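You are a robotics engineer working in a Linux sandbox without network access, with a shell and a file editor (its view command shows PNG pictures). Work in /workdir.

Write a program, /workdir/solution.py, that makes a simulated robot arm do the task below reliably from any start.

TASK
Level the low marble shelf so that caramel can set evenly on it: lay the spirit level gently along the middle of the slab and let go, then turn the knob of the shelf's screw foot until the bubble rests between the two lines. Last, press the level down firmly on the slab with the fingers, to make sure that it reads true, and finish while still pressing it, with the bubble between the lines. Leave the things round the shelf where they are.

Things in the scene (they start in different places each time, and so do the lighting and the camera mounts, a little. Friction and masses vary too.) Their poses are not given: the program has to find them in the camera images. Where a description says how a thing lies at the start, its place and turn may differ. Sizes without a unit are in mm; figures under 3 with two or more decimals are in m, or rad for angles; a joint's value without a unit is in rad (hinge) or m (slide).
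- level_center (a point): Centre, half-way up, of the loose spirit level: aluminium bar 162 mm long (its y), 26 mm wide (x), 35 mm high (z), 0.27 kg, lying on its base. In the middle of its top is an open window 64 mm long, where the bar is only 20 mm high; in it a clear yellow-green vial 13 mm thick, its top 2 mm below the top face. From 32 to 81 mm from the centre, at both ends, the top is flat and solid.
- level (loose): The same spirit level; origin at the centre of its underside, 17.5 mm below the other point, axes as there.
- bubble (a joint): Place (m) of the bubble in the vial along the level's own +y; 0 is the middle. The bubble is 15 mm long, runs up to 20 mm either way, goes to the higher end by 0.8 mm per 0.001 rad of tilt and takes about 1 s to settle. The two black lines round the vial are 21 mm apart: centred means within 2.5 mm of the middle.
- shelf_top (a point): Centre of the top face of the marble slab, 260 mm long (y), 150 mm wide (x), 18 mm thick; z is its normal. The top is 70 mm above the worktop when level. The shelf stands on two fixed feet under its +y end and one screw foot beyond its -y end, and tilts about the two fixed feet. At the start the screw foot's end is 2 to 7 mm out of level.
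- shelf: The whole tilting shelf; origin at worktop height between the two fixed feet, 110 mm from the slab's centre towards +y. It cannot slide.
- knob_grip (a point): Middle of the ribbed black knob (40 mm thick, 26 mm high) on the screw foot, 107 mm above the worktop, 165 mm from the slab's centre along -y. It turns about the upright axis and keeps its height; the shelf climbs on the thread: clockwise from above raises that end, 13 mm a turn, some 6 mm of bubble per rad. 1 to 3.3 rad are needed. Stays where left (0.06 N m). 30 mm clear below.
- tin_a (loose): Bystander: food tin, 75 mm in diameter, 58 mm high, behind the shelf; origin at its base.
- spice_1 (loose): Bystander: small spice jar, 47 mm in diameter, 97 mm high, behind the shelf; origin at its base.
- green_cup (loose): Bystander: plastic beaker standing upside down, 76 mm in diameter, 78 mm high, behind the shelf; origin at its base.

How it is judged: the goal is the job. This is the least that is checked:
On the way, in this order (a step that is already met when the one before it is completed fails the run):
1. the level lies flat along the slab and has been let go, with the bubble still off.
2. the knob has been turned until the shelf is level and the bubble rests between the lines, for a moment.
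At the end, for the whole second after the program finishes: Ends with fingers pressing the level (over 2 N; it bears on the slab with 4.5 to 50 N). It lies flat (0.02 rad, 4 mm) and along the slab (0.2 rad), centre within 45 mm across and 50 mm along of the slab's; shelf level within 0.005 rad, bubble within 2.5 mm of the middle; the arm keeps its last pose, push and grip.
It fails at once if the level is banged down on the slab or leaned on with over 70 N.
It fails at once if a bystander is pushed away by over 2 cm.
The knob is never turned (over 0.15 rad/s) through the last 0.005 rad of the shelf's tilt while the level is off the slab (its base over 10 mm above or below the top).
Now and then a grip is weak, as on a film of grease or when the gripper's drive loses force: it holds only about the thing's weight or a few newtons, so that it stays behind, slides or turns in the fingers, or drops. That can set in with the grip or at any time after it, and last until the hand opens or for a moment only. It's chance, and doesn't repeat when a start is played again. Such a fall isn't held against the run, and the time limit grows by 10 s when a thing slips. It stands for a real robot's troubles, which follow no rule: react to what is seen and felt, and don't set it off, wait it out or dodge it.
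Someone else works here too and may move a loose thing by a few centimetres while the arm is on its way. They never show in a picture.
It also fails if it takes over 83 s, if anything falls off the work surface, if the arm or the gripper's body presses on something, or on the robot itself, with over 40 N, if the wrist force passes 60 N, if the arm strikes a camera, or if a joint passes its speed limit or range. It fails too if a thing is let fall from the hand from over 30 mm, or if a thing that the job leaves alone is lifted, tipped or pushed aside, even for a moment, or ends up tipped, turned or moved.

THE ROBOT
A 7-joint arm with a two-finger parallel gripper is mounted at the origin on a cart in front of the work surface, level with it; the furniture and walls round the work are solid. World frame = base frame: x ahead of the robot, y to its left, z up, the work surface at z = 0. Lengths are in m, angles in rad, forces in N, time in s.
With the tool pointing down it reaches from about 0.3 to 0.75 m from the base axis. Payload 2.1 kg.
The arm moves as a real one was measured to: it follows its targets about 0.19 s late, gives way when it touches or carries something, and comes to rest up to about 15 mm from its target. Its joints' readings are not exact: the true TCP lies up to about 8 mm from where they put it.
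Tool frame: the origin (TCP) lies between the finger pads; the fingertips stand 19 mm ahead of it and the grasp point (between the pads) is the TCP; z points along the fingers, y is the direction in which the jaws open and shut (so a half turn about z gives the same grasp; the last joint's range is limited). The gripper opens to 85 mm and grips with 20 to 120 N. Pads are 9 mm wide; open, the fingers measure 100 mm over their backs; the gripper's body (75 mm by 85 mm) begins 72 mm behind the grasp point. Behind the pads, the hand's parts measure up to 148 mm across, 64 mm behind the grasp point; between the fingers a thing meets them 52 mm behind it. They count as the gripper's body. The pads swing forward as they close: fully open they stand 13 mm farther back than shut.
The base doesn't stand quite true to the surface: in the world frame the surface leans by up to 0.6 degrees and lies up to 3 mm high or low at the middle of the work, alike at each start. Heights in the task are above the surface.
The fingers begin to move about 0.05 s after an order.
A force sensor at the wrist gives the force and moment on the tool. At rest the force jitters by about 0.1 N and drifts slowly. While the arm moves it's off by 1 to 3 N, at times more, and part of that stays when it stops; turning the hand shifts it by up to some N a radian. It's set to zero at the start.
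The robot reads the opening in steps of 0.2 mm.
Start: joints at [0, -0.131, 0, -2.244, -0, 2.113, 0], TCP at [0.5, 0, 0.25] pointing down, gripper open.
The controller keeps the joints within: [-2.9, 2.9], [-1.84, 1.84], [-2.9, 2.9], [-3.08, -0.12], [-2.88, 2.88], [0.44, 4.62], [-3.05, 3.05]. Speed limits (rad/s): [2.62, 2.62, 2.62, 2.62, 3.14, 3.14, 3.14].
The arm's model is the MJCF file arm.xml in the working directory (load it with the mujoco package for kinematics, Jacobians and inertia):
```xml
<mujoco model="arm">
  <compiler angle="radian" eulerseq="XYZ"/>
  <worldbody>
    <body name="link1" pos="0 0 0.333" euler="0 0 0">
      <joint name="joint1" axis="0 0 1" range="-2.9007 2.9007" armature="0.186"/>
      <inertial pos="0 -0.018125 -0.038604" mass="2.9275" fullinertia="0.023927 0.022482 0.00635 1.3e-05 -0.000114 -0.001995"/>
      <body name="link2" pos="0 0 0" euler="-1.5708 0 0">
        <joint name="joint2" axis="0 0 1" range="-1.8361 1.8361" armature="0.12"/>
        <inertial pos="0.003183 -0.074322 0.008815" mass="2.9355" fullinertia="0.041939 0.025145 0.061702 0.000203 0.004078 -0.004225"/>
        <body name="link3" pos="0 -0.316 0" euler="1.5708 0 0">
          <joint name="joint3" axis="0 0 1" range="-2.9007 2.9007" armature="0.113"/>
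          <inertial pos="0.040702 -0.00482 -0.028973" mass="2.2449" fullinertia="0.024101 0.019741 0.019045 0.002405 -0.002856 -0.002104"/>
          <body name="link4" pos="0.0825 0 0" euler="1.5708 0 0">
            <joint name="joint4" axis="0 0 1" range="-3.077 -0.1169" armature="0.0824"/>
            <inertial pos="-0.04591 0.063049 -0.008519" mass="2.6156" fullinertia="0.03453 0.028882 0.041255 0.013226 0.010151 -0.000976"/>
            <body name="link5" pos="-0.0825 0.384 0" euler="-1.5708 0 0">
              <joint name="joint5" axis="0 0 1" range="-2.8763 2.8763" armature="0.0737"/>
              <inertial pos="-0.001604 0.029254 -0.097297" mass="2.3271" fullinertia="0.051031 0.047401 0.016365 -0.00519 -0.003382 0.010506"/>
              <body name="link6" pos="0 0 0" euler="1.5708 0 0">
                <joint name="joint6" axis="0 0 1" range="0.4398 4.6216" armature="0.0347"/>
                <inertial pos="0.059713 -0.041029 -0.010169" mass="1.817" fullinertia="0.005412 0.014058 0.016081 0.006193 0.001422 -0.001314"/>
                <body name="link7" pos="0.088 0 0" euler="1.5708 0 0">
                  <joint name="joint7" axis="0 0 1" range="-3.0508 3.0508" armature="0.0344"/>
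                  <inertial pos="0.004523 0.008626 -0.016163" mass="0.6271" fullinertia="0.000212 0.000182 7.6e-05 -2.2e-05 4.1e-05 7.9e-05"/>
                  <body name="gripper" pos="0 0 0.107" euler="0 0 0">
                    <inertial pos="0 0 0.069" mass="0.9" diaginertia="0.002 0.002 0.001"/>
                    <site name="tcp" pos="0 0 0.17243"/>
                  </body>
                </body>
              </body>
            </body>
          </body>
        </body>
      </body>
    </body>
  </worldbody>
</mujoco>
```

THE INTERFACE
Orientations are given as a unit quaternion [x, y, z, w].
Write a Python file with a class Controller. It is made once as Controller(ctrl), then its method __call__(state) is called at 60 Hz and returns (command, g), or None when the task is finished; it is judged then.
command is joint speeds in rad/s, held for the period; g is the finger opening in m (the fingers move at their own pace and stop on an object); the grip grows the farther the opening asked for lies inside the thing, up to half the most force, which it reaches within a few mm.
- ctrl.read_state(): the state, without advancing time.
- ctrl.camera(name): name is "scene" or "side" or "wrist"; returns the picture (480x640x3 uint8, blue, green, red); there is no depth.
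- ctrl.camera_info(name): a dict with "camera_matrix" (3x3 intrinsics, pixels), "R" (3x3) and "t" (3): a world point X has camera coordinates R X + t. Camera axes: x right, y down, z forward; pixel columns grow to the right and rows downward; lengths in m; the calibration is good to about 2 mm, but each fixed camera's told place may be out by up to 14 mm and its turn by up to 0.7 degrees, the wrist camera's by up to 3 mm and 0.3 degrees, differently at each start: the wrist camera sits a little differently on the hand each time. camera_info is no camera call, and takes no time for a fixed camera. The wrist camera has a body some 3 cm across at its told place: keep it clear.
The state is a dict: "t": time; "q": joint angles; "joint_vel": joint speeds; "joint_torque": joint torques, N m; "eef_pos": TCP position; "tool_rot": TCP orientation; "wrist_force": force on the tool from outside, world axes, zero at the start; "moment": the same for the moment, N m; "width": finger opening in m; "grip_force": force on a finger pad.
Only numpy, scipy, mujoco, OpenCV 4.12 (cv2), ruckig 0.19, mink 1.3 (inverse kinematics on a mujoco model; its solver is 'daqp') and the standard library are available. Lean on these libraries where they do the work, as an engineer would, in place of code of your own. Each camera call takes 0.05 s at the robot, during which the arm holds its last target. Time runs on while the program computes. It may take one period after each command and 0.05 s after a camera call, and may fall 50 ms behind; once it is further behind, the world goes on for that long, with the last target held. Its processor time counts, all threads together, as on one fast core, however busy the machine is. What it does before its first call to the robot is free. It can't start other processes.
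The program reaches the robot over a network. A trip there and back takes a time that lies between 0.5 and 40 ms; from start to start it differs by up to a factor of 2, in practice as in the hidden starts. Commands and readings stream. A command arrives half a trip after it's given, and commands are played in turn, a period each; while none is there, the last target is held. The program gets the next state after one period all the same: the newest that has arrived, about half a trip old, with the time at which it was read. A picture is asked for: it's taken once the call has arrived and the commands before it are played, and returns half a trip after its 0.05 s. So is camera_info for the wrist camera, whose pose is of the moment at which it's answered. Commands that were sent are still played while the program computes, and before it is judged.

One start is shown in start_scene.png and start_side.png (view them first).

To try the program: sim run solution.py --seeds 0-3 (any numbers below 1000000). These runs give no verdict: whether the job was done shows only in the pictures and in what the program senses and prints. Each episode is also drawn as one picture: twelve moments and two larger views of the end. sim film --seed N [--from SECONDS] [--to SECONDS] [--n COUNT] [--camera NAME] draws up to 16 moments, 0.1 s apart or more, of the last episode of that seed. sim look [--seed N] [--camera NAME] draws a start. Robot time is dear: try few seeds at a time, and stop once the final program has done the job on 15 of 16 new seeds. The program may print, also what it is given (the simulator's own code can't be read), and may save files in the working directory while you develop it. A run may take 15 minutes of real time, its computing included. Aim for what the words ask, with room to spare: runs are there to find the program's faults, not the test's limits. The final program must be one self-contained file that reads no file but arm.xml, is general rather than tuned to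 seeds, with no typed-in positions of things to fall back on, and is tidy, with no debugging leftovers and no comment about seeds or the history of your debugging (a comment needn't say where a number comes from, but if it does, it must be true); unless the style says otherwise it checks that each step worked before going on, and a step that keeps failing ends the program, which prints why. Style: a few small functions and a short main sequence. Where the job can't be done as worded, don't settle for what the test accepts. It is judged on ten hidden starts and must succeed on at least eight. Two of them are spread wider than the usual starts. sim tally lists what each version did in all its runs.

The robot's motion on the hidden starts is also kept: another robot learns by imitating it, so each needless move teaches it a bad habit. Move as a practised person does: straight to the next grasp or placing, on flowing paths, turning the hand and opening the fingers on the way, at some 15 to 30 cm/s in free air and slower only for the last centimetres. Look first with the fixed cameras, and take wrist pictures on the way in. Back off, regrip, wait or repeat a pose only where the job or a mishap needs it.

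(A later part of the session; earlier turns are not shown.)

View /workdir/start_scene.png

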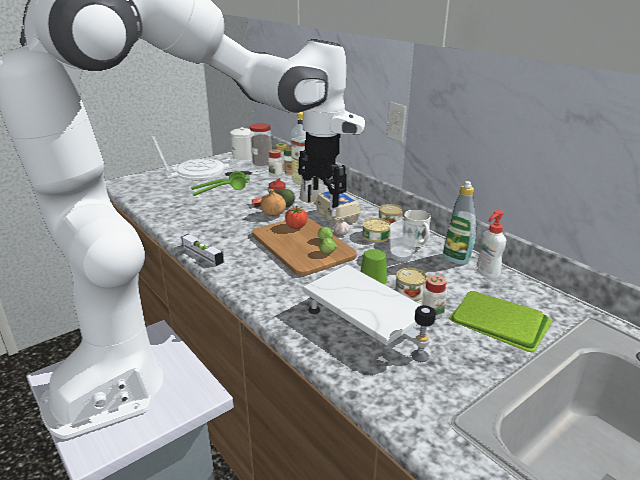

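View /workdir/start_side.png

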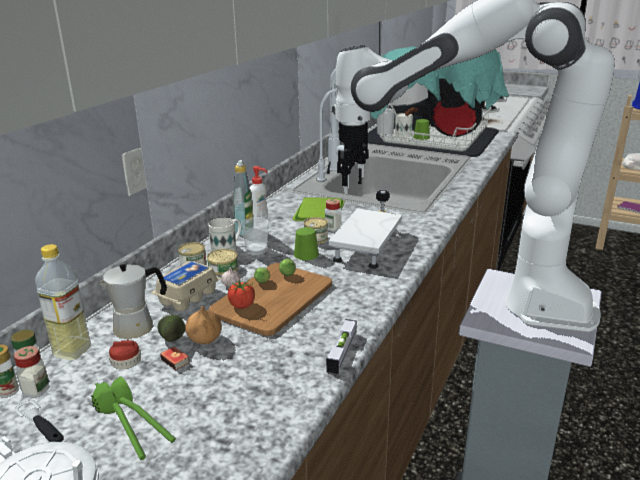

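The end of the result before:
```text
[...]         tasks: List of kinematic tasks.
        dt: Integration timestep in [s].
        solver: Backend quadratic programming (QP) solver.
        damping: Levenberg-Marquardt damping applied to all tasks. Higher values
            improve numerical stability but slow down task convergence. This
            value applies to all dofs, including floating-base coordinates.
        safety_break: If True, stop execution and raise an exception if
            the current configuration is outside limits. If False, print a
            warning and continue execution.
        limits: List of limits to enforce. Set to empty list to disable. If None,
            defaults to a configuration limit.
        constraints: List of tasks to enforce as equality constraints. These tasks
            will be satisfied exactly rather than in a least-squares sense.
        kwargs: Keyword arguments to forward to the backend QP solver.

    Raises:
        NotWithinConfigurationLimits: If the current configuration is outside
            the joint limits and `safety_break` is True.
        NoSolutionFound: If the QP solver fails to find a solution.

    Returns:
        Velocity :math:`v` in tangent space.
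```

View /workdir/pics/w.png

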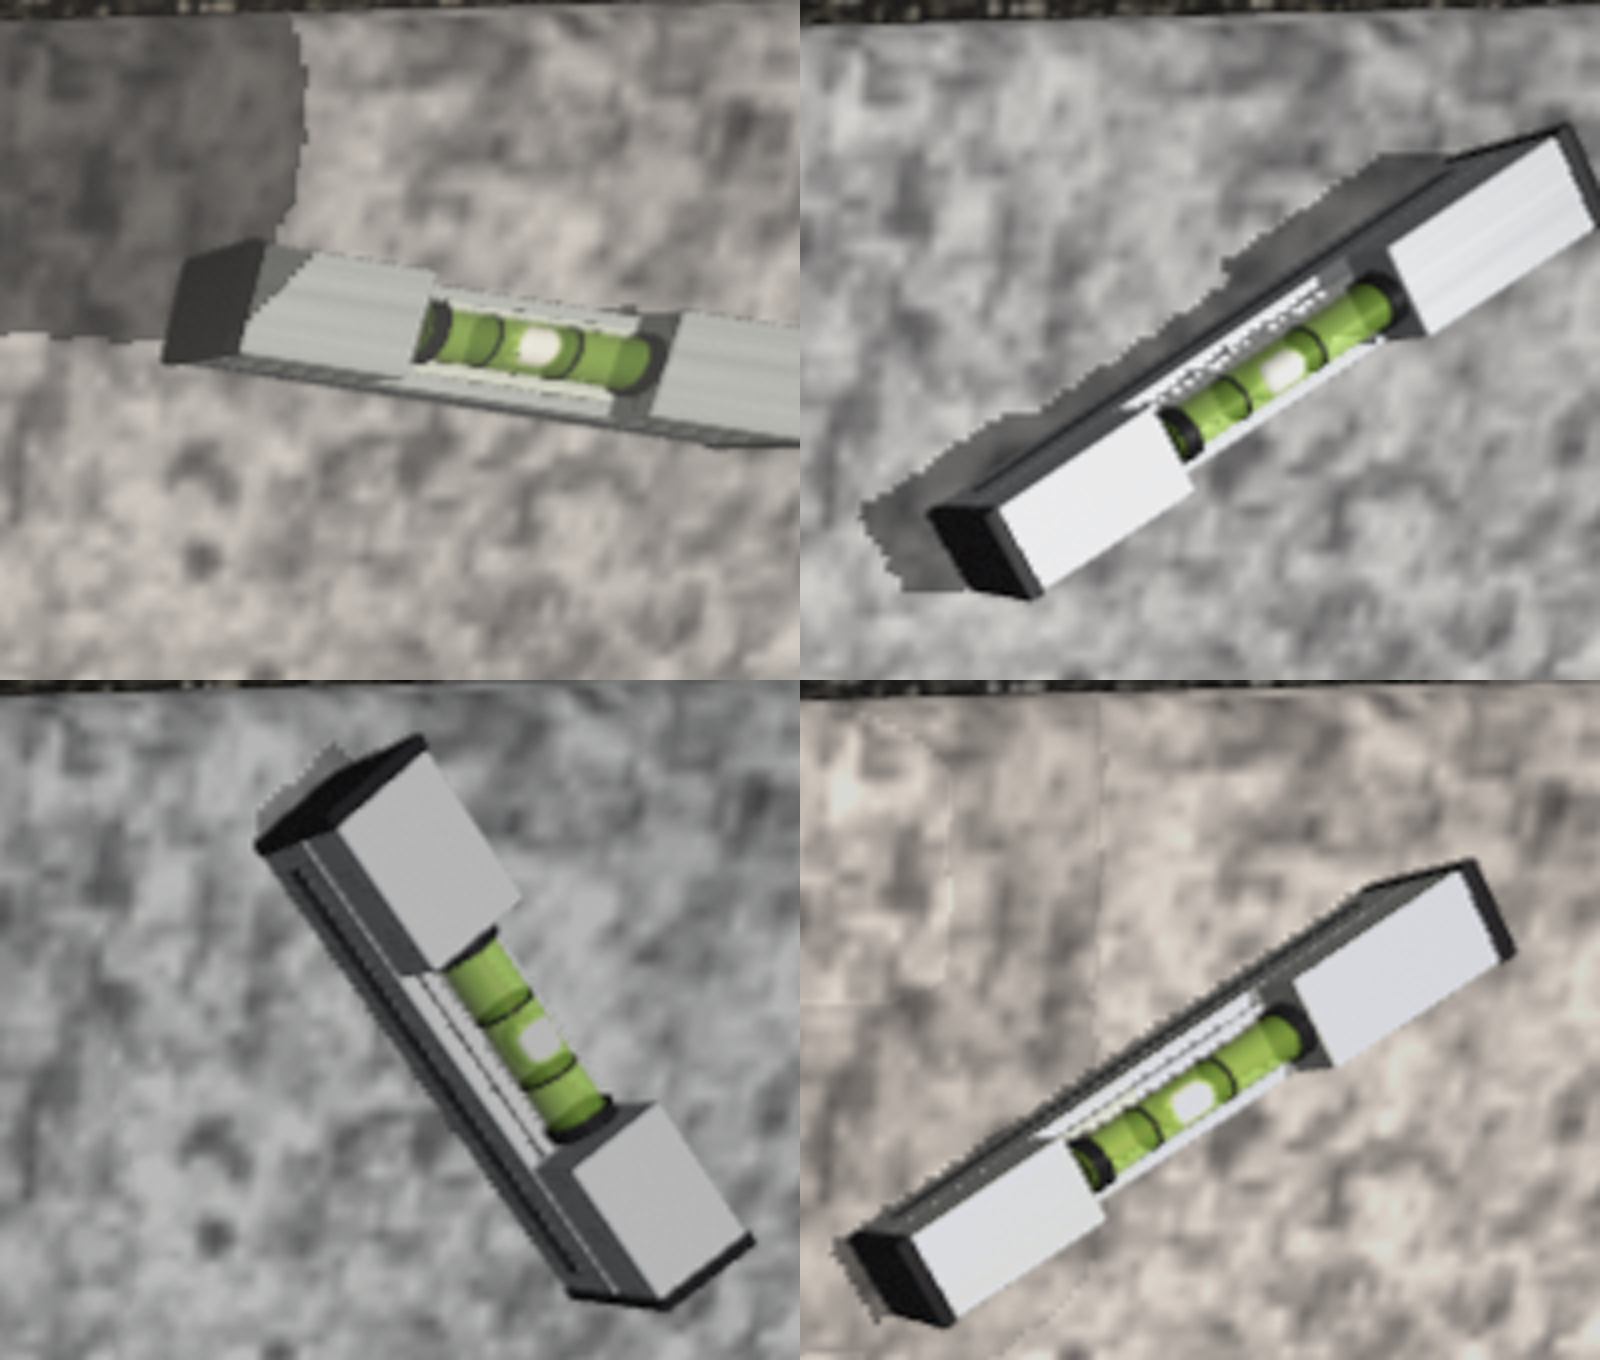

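```bash
cd /workdir; cat > dev/vis.py <<'E'
import itertools
from functools import cached_property
import cv2
import numpy as np
from scipy.optimize import least_squares
from scipy.spatial.transform import Rotation

SLAB_Z, KNOB_Z, KNOB_Y = 0.070, 0.107, -0.165
VIAL_Z = 0.0265

def rot_z(a):
    return Rotation.from_euler("z", a).as_matrix()

def place(poses, points):
    """Points of a thing (n, 3) in the world, for upright poses (..., [x, y, z, yaw])."""
    poses = np.asarray(poses)[..., None, :]
    c, s = np.cos(poses[..., 3]), np.sin(poses[..., 3])
    x, y, z = np.asarray(points, float).reshape(-1, 3).T
    return poses[..., :3] + np.stack([c * x - s * y, s * x + c * y, z + 0 * c], -1)

def grid(*axes):
    return np.array(list(itertools.product(*axes)), float)

class View:
    def __init__(self, image, K, R, t):
        self.image, self.K, self.R, self.t = image, np.array(K), np.array(R), np.array(t)
        self.eye = -self.R.T @ self.t
    def project(self, points):
        p = (points @ self.R.T + self.t) @ self.K.T
        return p[..., :2] / np.maximum(p[..., 2:], 1e-3)
    def on_plane(self, pixel, z):
        ray = self.R.T @ np.linalg.solve(self.K, [*pixel, 1.0])
        return self.eye + ray * (z - self.eye[2]) / ray[2]
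    def sample(self, layer, points, outside=0.0):
        return self.at(layer, self.project(points), outside)
    @staticmethod
    def at(layer, pixels, outside=0.0):
        uv = pixels.astype(np.float32).reshape(-1, pixels.shape[-2], 2)
        return cv2.remap(layer, uv, None, cv2.INTER_LINEAR, borderValue=outside).reshape(pixels.shape[:-1])
    @cached_property
    def channels(self):
        return [c.astype(np.float32) for c in cv2.split(self.image)]
    @cached_property
    def grey(self):
        return cv2.cvtColor(self.image, cv2.COLOR_BGR2GRAY).astype(np.float32)
    @cached_property
    def green(self):
        b, g, r = self.channels
        return np.clip(np.minimum((g - b) / (g + 10) * 4 - 0.3, (g - r) / (g + 10) * 16 + 0.5), 0, 1)
    @cached_property
    def dark(self):
        black, mid = np.percentile(self.grey[::4, ::4], [0.5, 70])
        return np.clip(1.5 - (self.grey - black) / (0.27 * (mid - black)), 0, 1).astype(np.float32)
    @cached_property
    def smooth(self):
        log = np.log(cv2.GaussianBlur(self.grey, (0, 0), 0.8) + 10)
        rough = cv2.morphologyEx(log, cv2.MORPH_GRADIENT, np.ones((3, 3), np.uint8))
        b, g, r = self.channels
        return ((rough < 0.03) & (np.abs(g - b) + np.abs(r - g) < 0.3 * g) & (self.dark < 0.5)).astype(np.float32)

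def blobs(mask, least, most):
    n, _, stats, centres = cv2.connectedComponentsWithStats(mask.astype(np.uint8))
    return [centres[i] for i in range(1, n) if least <= stats[i, cv2.CC_STAT_AREA] <= most]

def in_reach(p):
    return p[0] > 0.15 and np.hypot(p[0], p[1]) < 0.8

VIAL = grid([0], [-0.024, -0.019, -0.014, 0.014, 0.019, 0.024], [0.028])
TOPS = grid([0], [-0.068, -0.055, -0.042, 0.042, 0.055, 0.068], [0.035])
BESIDE = grid([-0.02, 0.02], [-0.02, 0, 0.02], [0.028])
def level_score(view, poses):
    vial = view.sample(view.green, place(poses, VIAL)).mean(-1)
    rest = view.sample(view.green, place(poses, np.vstack([TOPS, BESIDE]))).mean(-1)
    tops = view.sample(view.dark, place(poses, TOPS)).mean(-1)
    caps = view.sample(view.dark, place(poses, grid([-0.008,0,0.008], [-0.080, 0.080], [0.033]))).mean(-1)
    return vial * (1 - rest) ** 2 * (1 - tops) * (0.3 + 0.7 * caps)

def spot_level(view, z):
    mask = cv2.morphologyEx((view.green > 0.5).astype(np.uint8), cv2.MORPH_CLOSE, np.ones((7, 7)))
    best = 0, None
    px = view.K[0, 0] / np.linalg.norm(view.eye - view.on_plane((320, 240), z))
    for c in blobs(mask, 6e-5 * px**2, 2e-3 * px**2):
        p = view.on_plane(c, z + 0.028)
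        if not in_reach(p): continue
        d = np.linspace(-0.006, 0.006, 5)
        poses = [p[0], p[1], z, 0] + grid(d, d, [0], np.radians(np.arange(-90, 90, 3)))
        s = level_score(view, poses)
        if s.max() > best[0]: best = s.max(), poses[s.argmax()]
    return best

SLAB_IN = grid(np.linspace(-0.066, 0.066, 7), np.linspace(-0.12, 0.12, 11), [0])
SLAB_OUT = np.vstack([grid([-0.087, 0.087], np.linspace(-0.12, 0.12, 11), [0]), grid(np.linspace(-0.066, 0.066, 7), [-0.142, 0.142], [0])])
def slab_score(view, poses):
    return view.sample(view.smooth, place(poses, SLAB_IN),0.5).mean(-1) - view.sample(view.smooth, place(poses, SLAB_OUT),0.2).mean(-1)

def spot_knobs(view):
    mask = cv2.morphologyEx((view.dark > 0.5).astype(np.uint8), cv2.MORPH_CLOSE, np.ones((3, 3)))
    mask = cv2.morphologyEx(mask, cv2.MORPH_OPEN, cv2.getStructuringElement(cv2.MORPH_ELLIPSE,(7, 7)))
    return [p for p in (view.on_plane(c, KNOB_Z) for c in blobs(mask, 60, 600)) if in_reach(p)]
E
cat > dev/t1.py <<'E'
import sys; sys.path.insert(0,'dev')
from vis import *
import pickle,glob,time
np.set_printoptions(precision=3,suppress=True)
D=[pickle.load(open(f,'rb')) for f in sorted(glob.glob('data/start*'))]
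ims=[]
for d in D:
    V={n:View(d[n][0],d[n][1]['camera_matrix'],d[n][1]['R'],d[n][1]['t']) for n in ('scene','side','wrist')}
    t=time.time()
    print([spot_level(V[n],0) for n in V],time.time()-t)
    print('   ',[spot_knobs(V[n]) for n in ('scene','side')])
    ims.append(np.hstack([np.dstack([v.smooth,v.green,v.dark])*255 for v in V.values()]))
cv2.imwrite('pics/w.png',np.vstack([ims[i] for i in (0,3,5,8)]))
E
python dev/t1.py
```

View /workdir/pics/w.png

```text
[(np.float32(0.5456636), array([0.417, 0.465, 0.   , 0.314])), (np.float32(0.5410523), array([0.394, 0.479, 0.   , 0.314])), (np.float32(0.44884756), array([0.689, 0.371, 0.   , 0.89 ]))] 0.1280226707458496
    [[array([ 0.776, -0.19 ,  0.107]), array([0.195, 0.318, 0.107]), array([0.161, 0.253, 0.107]), array([ 0.493, -0.28 ,  0.107])], [array([ 0.469, -0.191,  0.107]), array([0.314, 0.65 , 0.107]), array([0.179, 0.66 , 0.107]), array([0.165, 0.744, 0.107])]]
[(np.float32(0.5846756), array([ 0.398,  0.281,  0.   , -0.105])), (np.float32(0.63666874), array([ 0.384,  0.283,  0.   , -0.209])), (np.float32(0.4342428), array([ 0.396,  0.27 ,  0.   , -0.157]))] 0.2177128791809082
    [[array([0.193, 0.32 , 0.107]), array([ 0.774, -0.182,  0.107]), array([0.163, 0.249, 0.107]), array([0.317, 0.067, 0.107]), array([ 0.467, -0.272,  0.107]), array([ 0.172, -0.096,  0.107])], [array([ 0.46 , -0.241,  0.107]), array([0.19 , 0.441, 0.107]), array([0.346, 0.476, 0.107]), array([0.178, 0.78 , 0.107])]]
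[(np.float32(0.7627979), array([0.366, 0.249, 0.   , 0.628])), (np.float32(0.32745078), array([0.388, 0.251, 0.   , 0.576])), (np.float32(0.65), array([0.38 , 0.252, 0.   , 0.628]))] 0.22709870338439941
    [[array([0.181, 0.306, 0.107]), array([ 0.762, -0.186,  0.107]), array([ 0.619, -0.263,  0.107]), array([ 0.16 , -0.099,  0.107]), array([ 0.49 , -0.37 ,  0.107]), array([ 0.403, -0.44 ,  0.107]), array([ 0.202, -0.463,  0.107])], [array([ 0.514, -0.396,  0.107]), array([0.233, 0.19 , 0.107]), array([0.2  , 0.207, 0.107]), array([0.192, 0.387, 0.107]), array([0.157, 0.378, 0.107]), array([0.293, 0.442, 0.107])]]
[(np.float32(0.7367483), array([0.393, 0.276, 0.   , 0.628])), (np.float32(0.51140624), array([0.415, 0.293, 0.   , 0.628])), (np.float32(0.68026066), array([0.402, 0.248, 0.   , 0.628]))] 0.21901869773864746
    [[array([0.183, 0.327, 0.107]), array([ 0.764, -0.177,  0.107]), array([0.151, 0.256, 0.107]), array([ 0.467, -0.336,  0.107]), array([ 0.166, -0.538,  0.107])], [array([ 0.487, -0.272,  0.107]), array([0.315, 0.473, 0.107])]]
[(np.float32(0.57513016), array([ 0.374,  0.326,  0.   , -0.209])), (np.float32(0.5480286), array([ 0.376,  0.344,  0.   , -0.209])), (np.float32(0.4556549), array([ 0.686,  0.376,  0.   , -0.524]))] 0.23937511444091797
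    [[array([ 0.76 , -0.187,  0.107]), array([0.288, 0.109, 0.107]), array([ 0.611, -0.234,  0.107]), array([ 0.394, -0.236,  0.107])], [array([ 0.4  , -0.187,  0.107]), array([ 0.221, -0.154,  0.107]), array([0.342, 0.529, 0.107])]]
[(np.float32(0.6673787), array([ 0.418,  0.376,  0.   , -1.1  ])), (np.float32(0.38601866), array([ 0.421,  0.397,  0.   , -1.309])), (np.float32(0.45515046), array([0.688, 0.366, 0.   , 0.838]))] 0.18950700759887695
    [[array([0.283, 0.196, 0.107]), array([ 0.762, -0.178,  0.107])], [array([ 0.393, -0.219,  0.107])]]
[(np.float32(0.5962295), array([ 0.406,  0.296,  0.   , -0.838])), (np.float32(0.6895734), array([ 0.401,  0.282,  0.   , -0.838])), (np.float32(0.9572846), array([ 0.404,  0.262,  0.   , -0.785]))] 0.1963050365447998
    [[array([0.283, 0.109, 0.107])], [array([ 0.456, -0.285,  0.107]), array([ 0.21 , -0.182,  0.107]), array([ 0.217, -0.093,  0.107])]]
[(np.float32(0.61251557), array([0.404, 0.312, 0.   , 1.152])), (np.float32(0.5396876), array([0.411, 0.331, 0.   , 1.1  ])), (np.float32(0.65), array([0.408, 0.302, 0.   , 1.047]))] 0.1407923698425293
    [[array([ 0.753, -0.194,  0.107]), array([ 0.607, -0.274,  0.107]), array([ 0.432, -0.351,  0.107])], [array([0.578, 0.463, 0.107]), array([0.288, 0.485, 0.107])]]
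[(np.float32(0.45638242), array([ 0.49 ,  0.371,  0.   , -0.105])), (np.float32(0.47805825), array([ 0.469,  0.39 ,  0.   , -0.105])), (np.float32(0.47934845), array([0.688, 0.371, 0.   , 0.89 ]))] 0.12235546112060547
    [[array([0.392, 0.144, 0.107]), array([ 0.775, -0.169,  0.107]), array([0.186, 0.099, 0.107]), array([ 0.502, -0.233,  0.107])], [array([ 0.488, -0.139,  0.107]), array([0.412, 0.571, 0.107])]]
[(np.float32(0.64963883), array([0.421, 0.229, 0.   , 0.576])), (np.float32(0.34709284), array([0.411, 0.217, 0.   , 0.576])), (np.float32(0.92990535), array([0.418, 0.23 , 0.   , 0.576]))] 0.15946578979492188
    [[array([0.197, 0.08 , 0.107]), array([ 0.452, -0.269,  0.107])], [array([ 0.445, -0.273,  0.107]), array([0.316, 0.408, 0.107])]]
[(np.float32(0.77476484), array([0.4  , 0.262, 0.   , 0.681])), (np.float32(0.4320071), array([0.381, 0.274, 0.   , 0.681])), (np.float32(0.9844213), array([0.391, 0.224, 0.   , 0.733]))] 0.13839340209960938
    [[array([ 0.407, -0.351,  0.107])], [array([ 0.393, -0.28 ,  0.107]), array([0.282, 0.46 , 0.107])]]
[(np.float32(0.56954247), array([ 0.377,  0.365,  0.   , -0.471])), (np.float32(0.47764128), array([ 0.425,  0.384,  0.   , -0.471])), (np.float32(0.41263193), array([0.695, 0.368, 0.   , 0.785]))] 0.1365036964416504
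    [[array([0.167, 0.288, 0.107]), array([0.277, 0.154, 0.107]), array([ 0.744, -0.193,  0.107]), array([ 0.415, -0.305,  0.107])], [array([ 0.466, -0.276,  0.107]), array([0.205, 0.498, 0.107]), array([0.193, 0.711, 0.107])]]
[ WARN:0@4.908] global loadsave.cpp:1063 imwrite_ Unsupported depth image for selected encoder is fallbacked to CV_8U.
```

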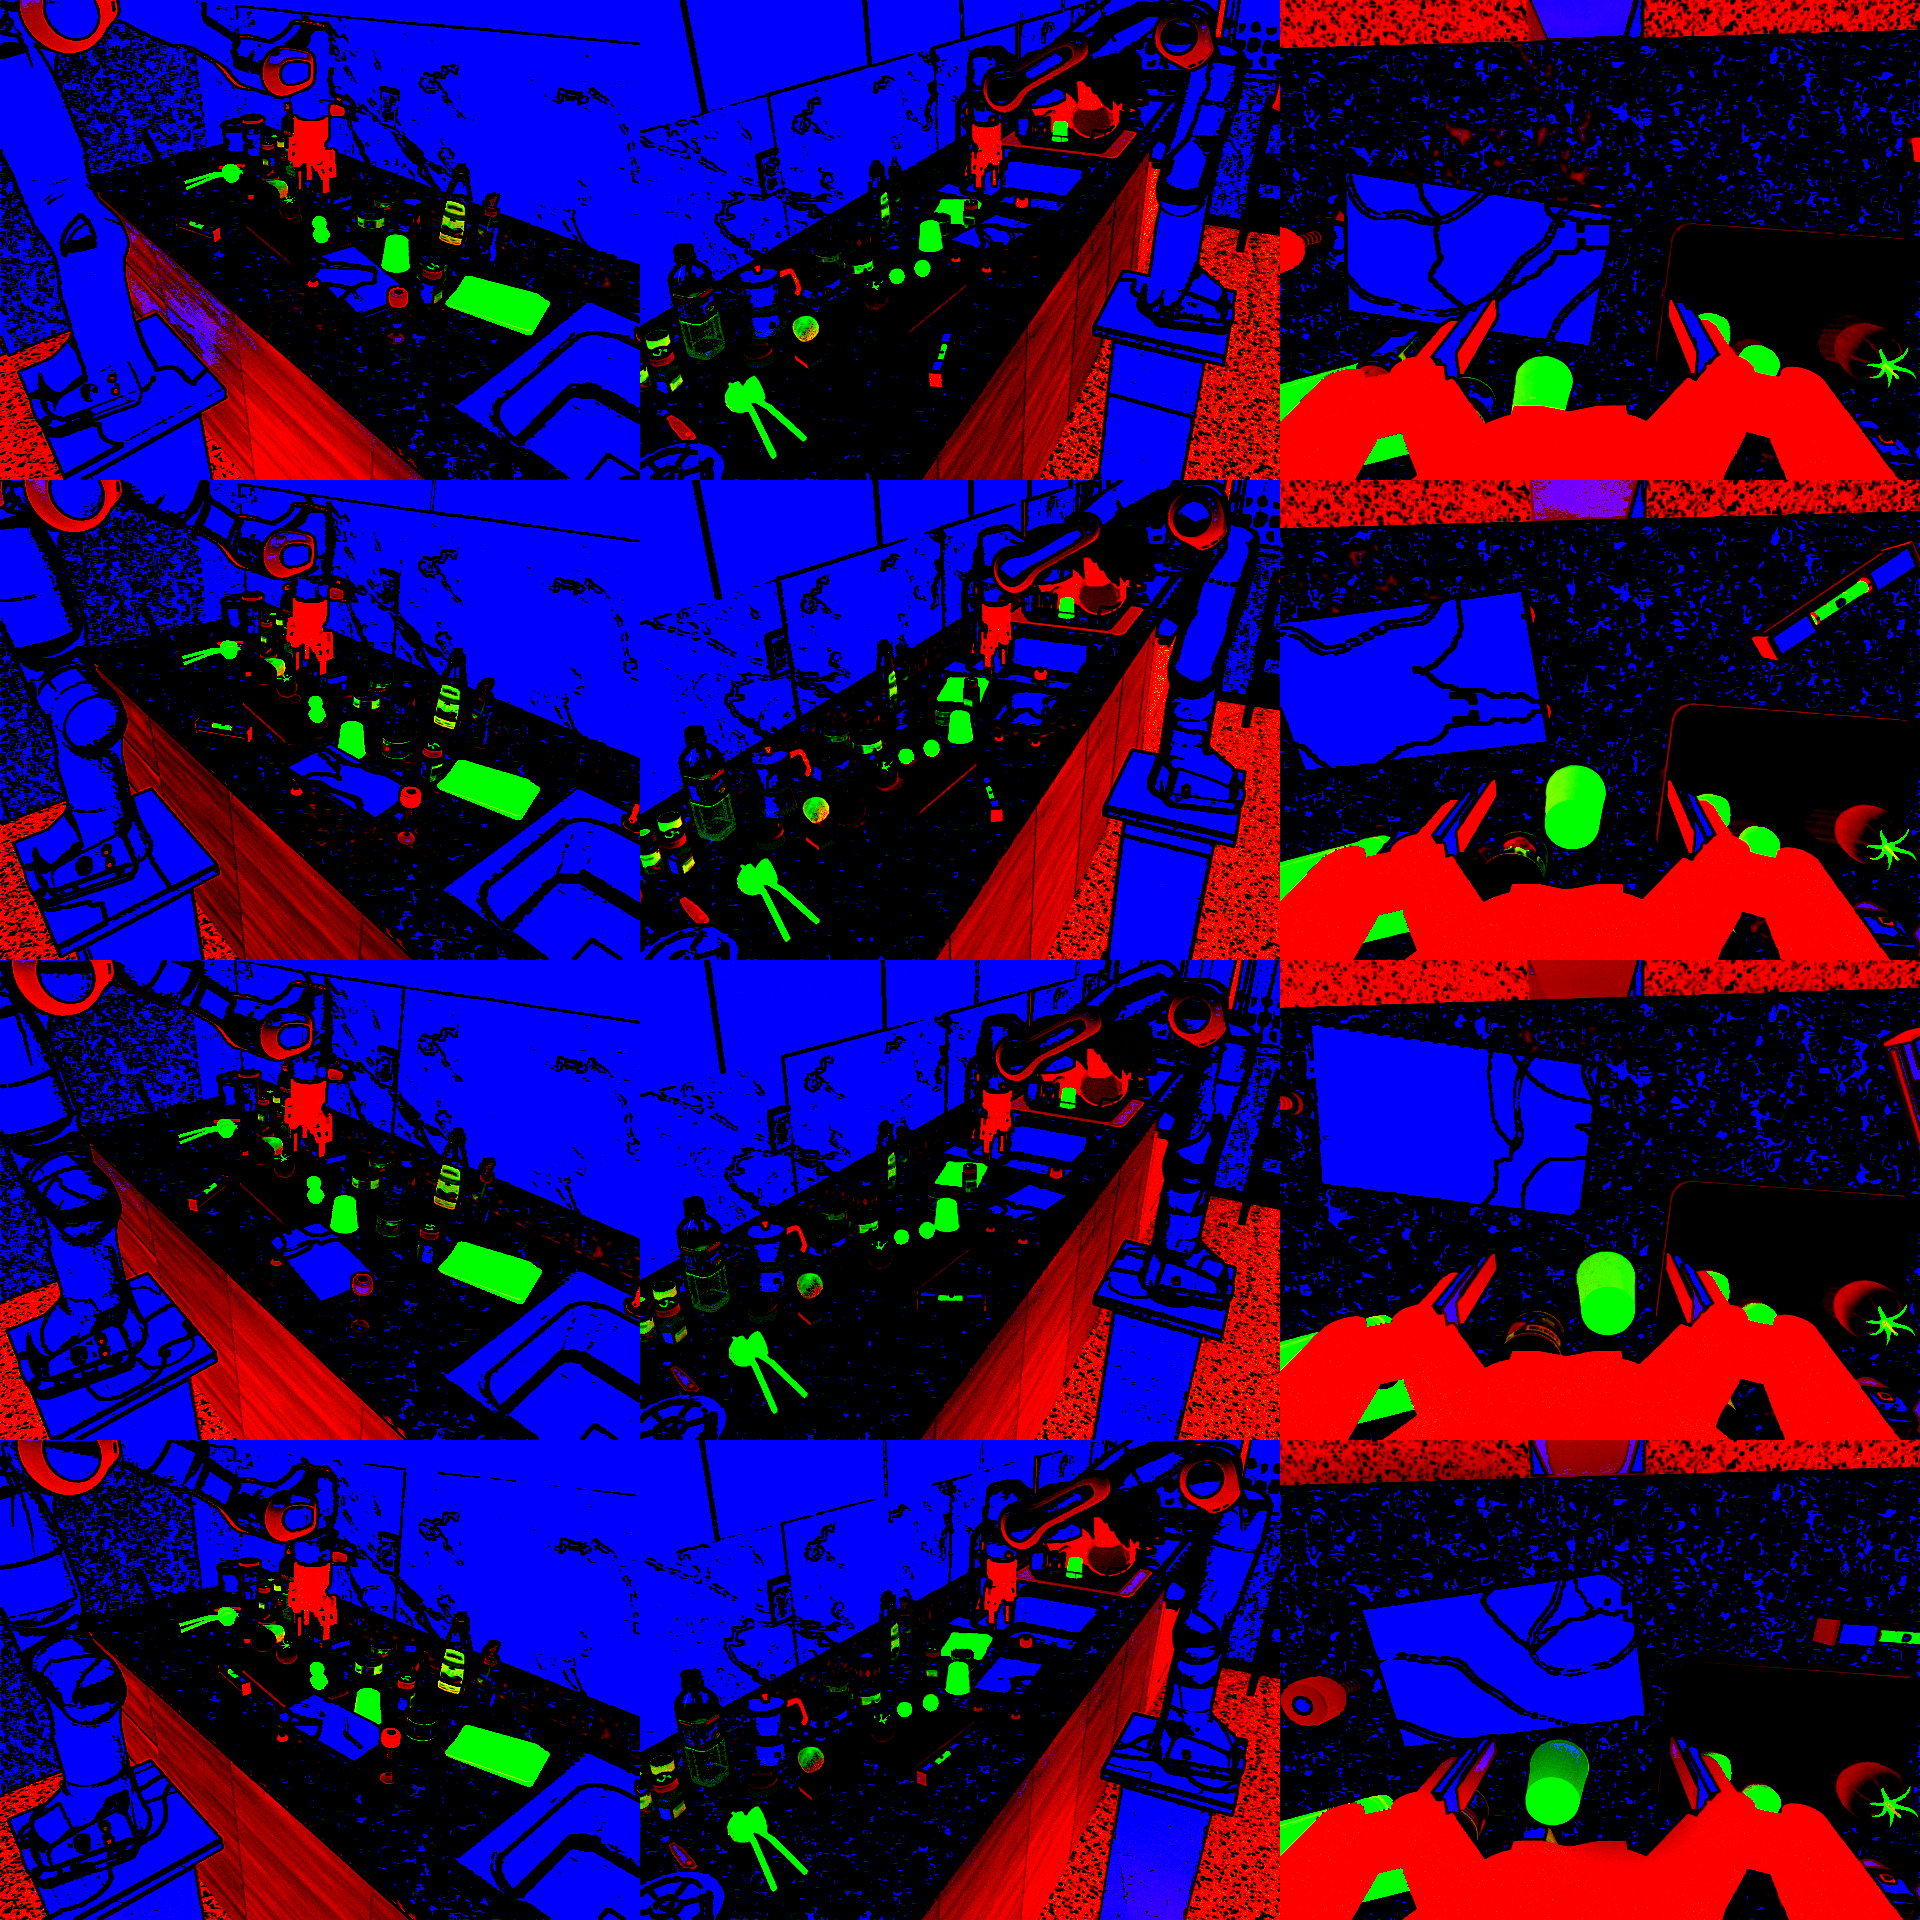

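```bash
cd /workdir; cat >> dev/vis.py <<'E'

def search(score, pose, *stages):
    for reach, step, turn, turn_step in stages:
        d = np.arange(-reach, reach + 1e-9, step)
        poses = pose + grid(d, d, [0], np.arange(-turn, turn + 1e-9, turn_step))
        scores = score(poses)
        pose = poses[scores.argmax()]
    return scores.max(), pose

def slab_ring(m):
    return np.vstack([grid([-0.075-m, 0.075+m], np.linspace(-0.12, 0.12, 13), [0]), grid(np.linspace(-0.066, 0.066, 9), [-0.13-m, 0.13+m], [0])])
def slab_fine(view, poses):
    ins=np.vstack([slab_ring(-m) for m in (0.003,0.005,0.008)]); out=np.vstack([slab_ring(m) for m in (-0.001,0.001,0.004)])
    return view.sample(view.smooth, place(poses, ins),0.5).mean(-1) - view.sample(view.smooth, place(poses, out),0.5).mean(-1)
def find_slab(view):
    m=cv2.morphologyEx(view.smooth.astype(np.uint8), cv2.MORPH_OPEN, np.ones((11,11)))
    v,u=np.nonzero(m)
    p=view.on_plane((np.median(u),np.median(v)),SLAB_Z)
    s,pose=search(lambda P: slab_score(view,P), np.array([*p,0]), (0.06,0.015,1.5,0.15),(0.012,0.004,0.09,0.03))
    return search(lambda P: slab_fine(view,P), pose,(0.009,0.003,0.045,0.015),(0.002,0.001,0.01,0.005))
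E
cat > dev/t2.py <<'E'
import sys; sys.path.insert(0,'dev')
from vis import *
import pickle,glob,time
np.set_printoptions(precision=3,suppress=True)
D=[pickle.load(open(f,'rb')) for f in sorted(glob.glob('data/start*'))]
ims=[]
for d in D:
    V={n:View(d[n][0],d[n][1]['camera_matrix'],d[n][1]['R'],d[n][1]['t']) for n in ('scene','side','wrist')}
    t=time.time(); v=V['wrist']
    s,p=find_slab(v); print(s,p,place(p,[0,KNOB_Y,0]),time.time()-t)
    im=v.image.copy()
    for u in v.project(place(p,np.vstack([slab_ring(0),[0,KNOB_Y,0.05]]))): cv2.circle(im,tuple(int(round(x)) for x in u),2,(0,0,255),-1)
    ims.append(im[:360,:400])
cv2.imwrite('pics/w.png',np.vstack([np.hstack(ims[i:i+4]) for i in (0,4,8)]))
E
python dev/t2.py
cat dev/vis.py > dev/ex1.py; cat >> dev/ex1.py <<'E'
import mujoco, mink, ruckig, pickle, time
DT=1/60
def tool_rot(yaw): return rot_z(yaw)@np.diag([1.,-1,-1])
class Controller:
    def __init__(s,ctrl):
        s.c=ctrl; s.model=mujoco.MjModel.from_xml_path('arm.xml'); s.cfg=mink.Configuration(s.model)
        s.task=mink.FrameTask('tcp','site',1.0,0.5); s.post=mink.PostureTask(s.model,0.01); s.lim=[mink.ConfigurationLimit(s.model)]
        s.otg=ruckig.Ruckig(4,DT); s.inp=ruckig.InputParameter(4); s.out=ruckig.OutputParameter(4)
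        s.g=0.085; s.log=[]; s.pics=[]; s.gen=s.main()
    def __call__(s,st):
        s.st=st
        r=next(s.gen,None)
        if r is None: pickle.dump((s.log,s.pics),open('/workdir/data/ex1_%d.pkl'%time.time_ns(),'wb'))
        return r
    def tick(s):
        r=s.otg.update(s.inp,s.out); s.out.pass_to_input(s.inp); x=np.array(s.out.new_position); s.done=r==ruckig.Result.Finished
        s.task.set_target(mink.SE3.from_rotation_and_translation(mink.SO3.from_matrix(tool_rot(x[3])),x[:3]))
        v=mink.solve_ik(s.cfg,[s.task,s.post],DT,'daqp',1e-6,limits=s.lim); s.cfg.integrate_inplace(v,DT)
        s.log.append(dict(s.st,x=x,qc=s.cfg.q.copy(),g=s.g))
        return v,s.g
    def snap(s,n='wrist'):
        a=s.c.read_state(); im=s.c.camera(n); b=s.c.read_state(); i=s.c.camera_info(n); c=s.c.read_state()
        s.pics.append((n,im,i,a,b,c)); return View(im,i['camera_matrix'],i['R'],i['t'])
    def move(s,x,v=0.25,hold=0.8,every=0):
        s.inp.target_position=list(x); s.inp.max_velocity=[v,v,v,1.5]; s.inp.max_acceleration=[.8,.8,.8,4]; s.inp.max_jerk=[6,6,6,30]
        s.done=False;k=0
        while not s.done:
            yield s.tick(); k+=1
            if every and k%every==0: s.snap()
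        for i in range(int(hold*60)): yield s.tick()
    def main(s):
        s.cfg.update(s.st['q']); s.post.set_target(s.st['q']); s.inp.current_position=[*s.st['eef_pos'],0]
        a,b,w=s.snap('scene'),s.snap('side'),s.snap()
        L=(spot_level(a,0)[1]+spot_level(b,0)[1])/2; S=find_slab(w)[1]
        yaw=L[3]+np.pi/2 if L[3]<0 else L[3]-np.pi/2
        yield from s.move([L[0],L[1]-0.01,0.16,yaw],every=25); s.snap()
        yield from s.move([L[0],L[1]-0.01,0.11,yaw]); s.snap()
        yield from s.move([L[0],L[1]-0.01,0.07,yaw]); s.snap()
        yield from s.move([L[0],L[1]-0.01,0.16,yaw],hold=0)
        K=place(S,[0,KNOB_Y,0])[0]
        yield from s.move([K[0],K[1],0.22,0]); s.snap()
        yield from s.move([K[0],K[1],0.16,0]); s.snap()
        yield from s.move([K[0],K[1],0.16,-0.8]); s.snap()
        yield from s.move([K[0],K[1],0.16,-2.4]); s.snap()
        s.g=0
        yield from s.move([S[0],S[1],0.11,-1.57]); s.snap()
        for z in np.arange(0.1,0.06,-0.005):
            yield from s.move([S[0],S[1],z,-1.57],v=0.03,hold=0.4)
            if s.st['wrist_force'][2]>15: break
        s.snap()
E
sim run dev/ex1.py --seeds 3
```

View /workdir/pics/w.png

```text
0.5973086 [ 0.541 -0.115  0.07  -0.17 ] [[ 0.513 -0.278  0.07 ]] 0.11272692680358887
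0.57698566 [ 0.482 -0.107  0.07   0.045] [[ 0.489 -0.271  0.07 ]] 0.11923694610595703
0.42092803 [ 0.516 -0.218  0.07   0.05 ] [[ 0.524 -0.383  0.07 ]] 0.1113121509552002
0.51407135 [ 0.482 -0.177  0.07   0.155] [[ 0.508 -0.34   0.07 ]] 0.10040855407714844
0.4761556 [ 0.425 -0.062  0.07  -0.06 ] [[ 0.415 -0.226  0.07 ]] 0.09594583511352539
0.537102 [ 0.444 -0.127  0.07  -0.15 ] [[ 0.419 -0.291  0.07 ]] 0.10101509094238281
0.8088823 [ 0.479 -0.136  0.07  -0.02 ] [[ 0.476 -0.301  0.07 ]] 0.09295821189880371
0.5165424 [ 0.45  -0.186  0.07   0.12 ] [[ 0.47 -0.35  0.07]] 0.10222220420837402
0.50669533 [ 0.502 -0.075  0.07   0.14 ] [[ 0.525 -0.239  0.07 ]] 0.11439704895019531
0.3786621 [ 0.441 -0.093  0.07   0.19 ] [[ 0.472 -0.255  0.07 ]] 0.1091773509979248
0.46389675 [ 0.44  -0.204  0.07  -0.115] [[ 0.421 -0.368  0.07 ]] 0.09662437438964844
0.5485692 [ 0.456 -0.128  0.07   0.02 ] [[ 0.459 -0.293  0.07 ]] 0.09749412536621094
seed 3: ran (26.13 s, 0.11 s of it while the program computed)
  peaks (forces smoothed over 0.04 s; joint_speed as a share of its limit): {'wrist_N': 19.48, 'joint_speed': 0.46}; upsets: ['level was moved 25 mm at 1.0 s']
seed 3 drawn, picture: /workdir/pics/film_13_3.png
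1 run
```

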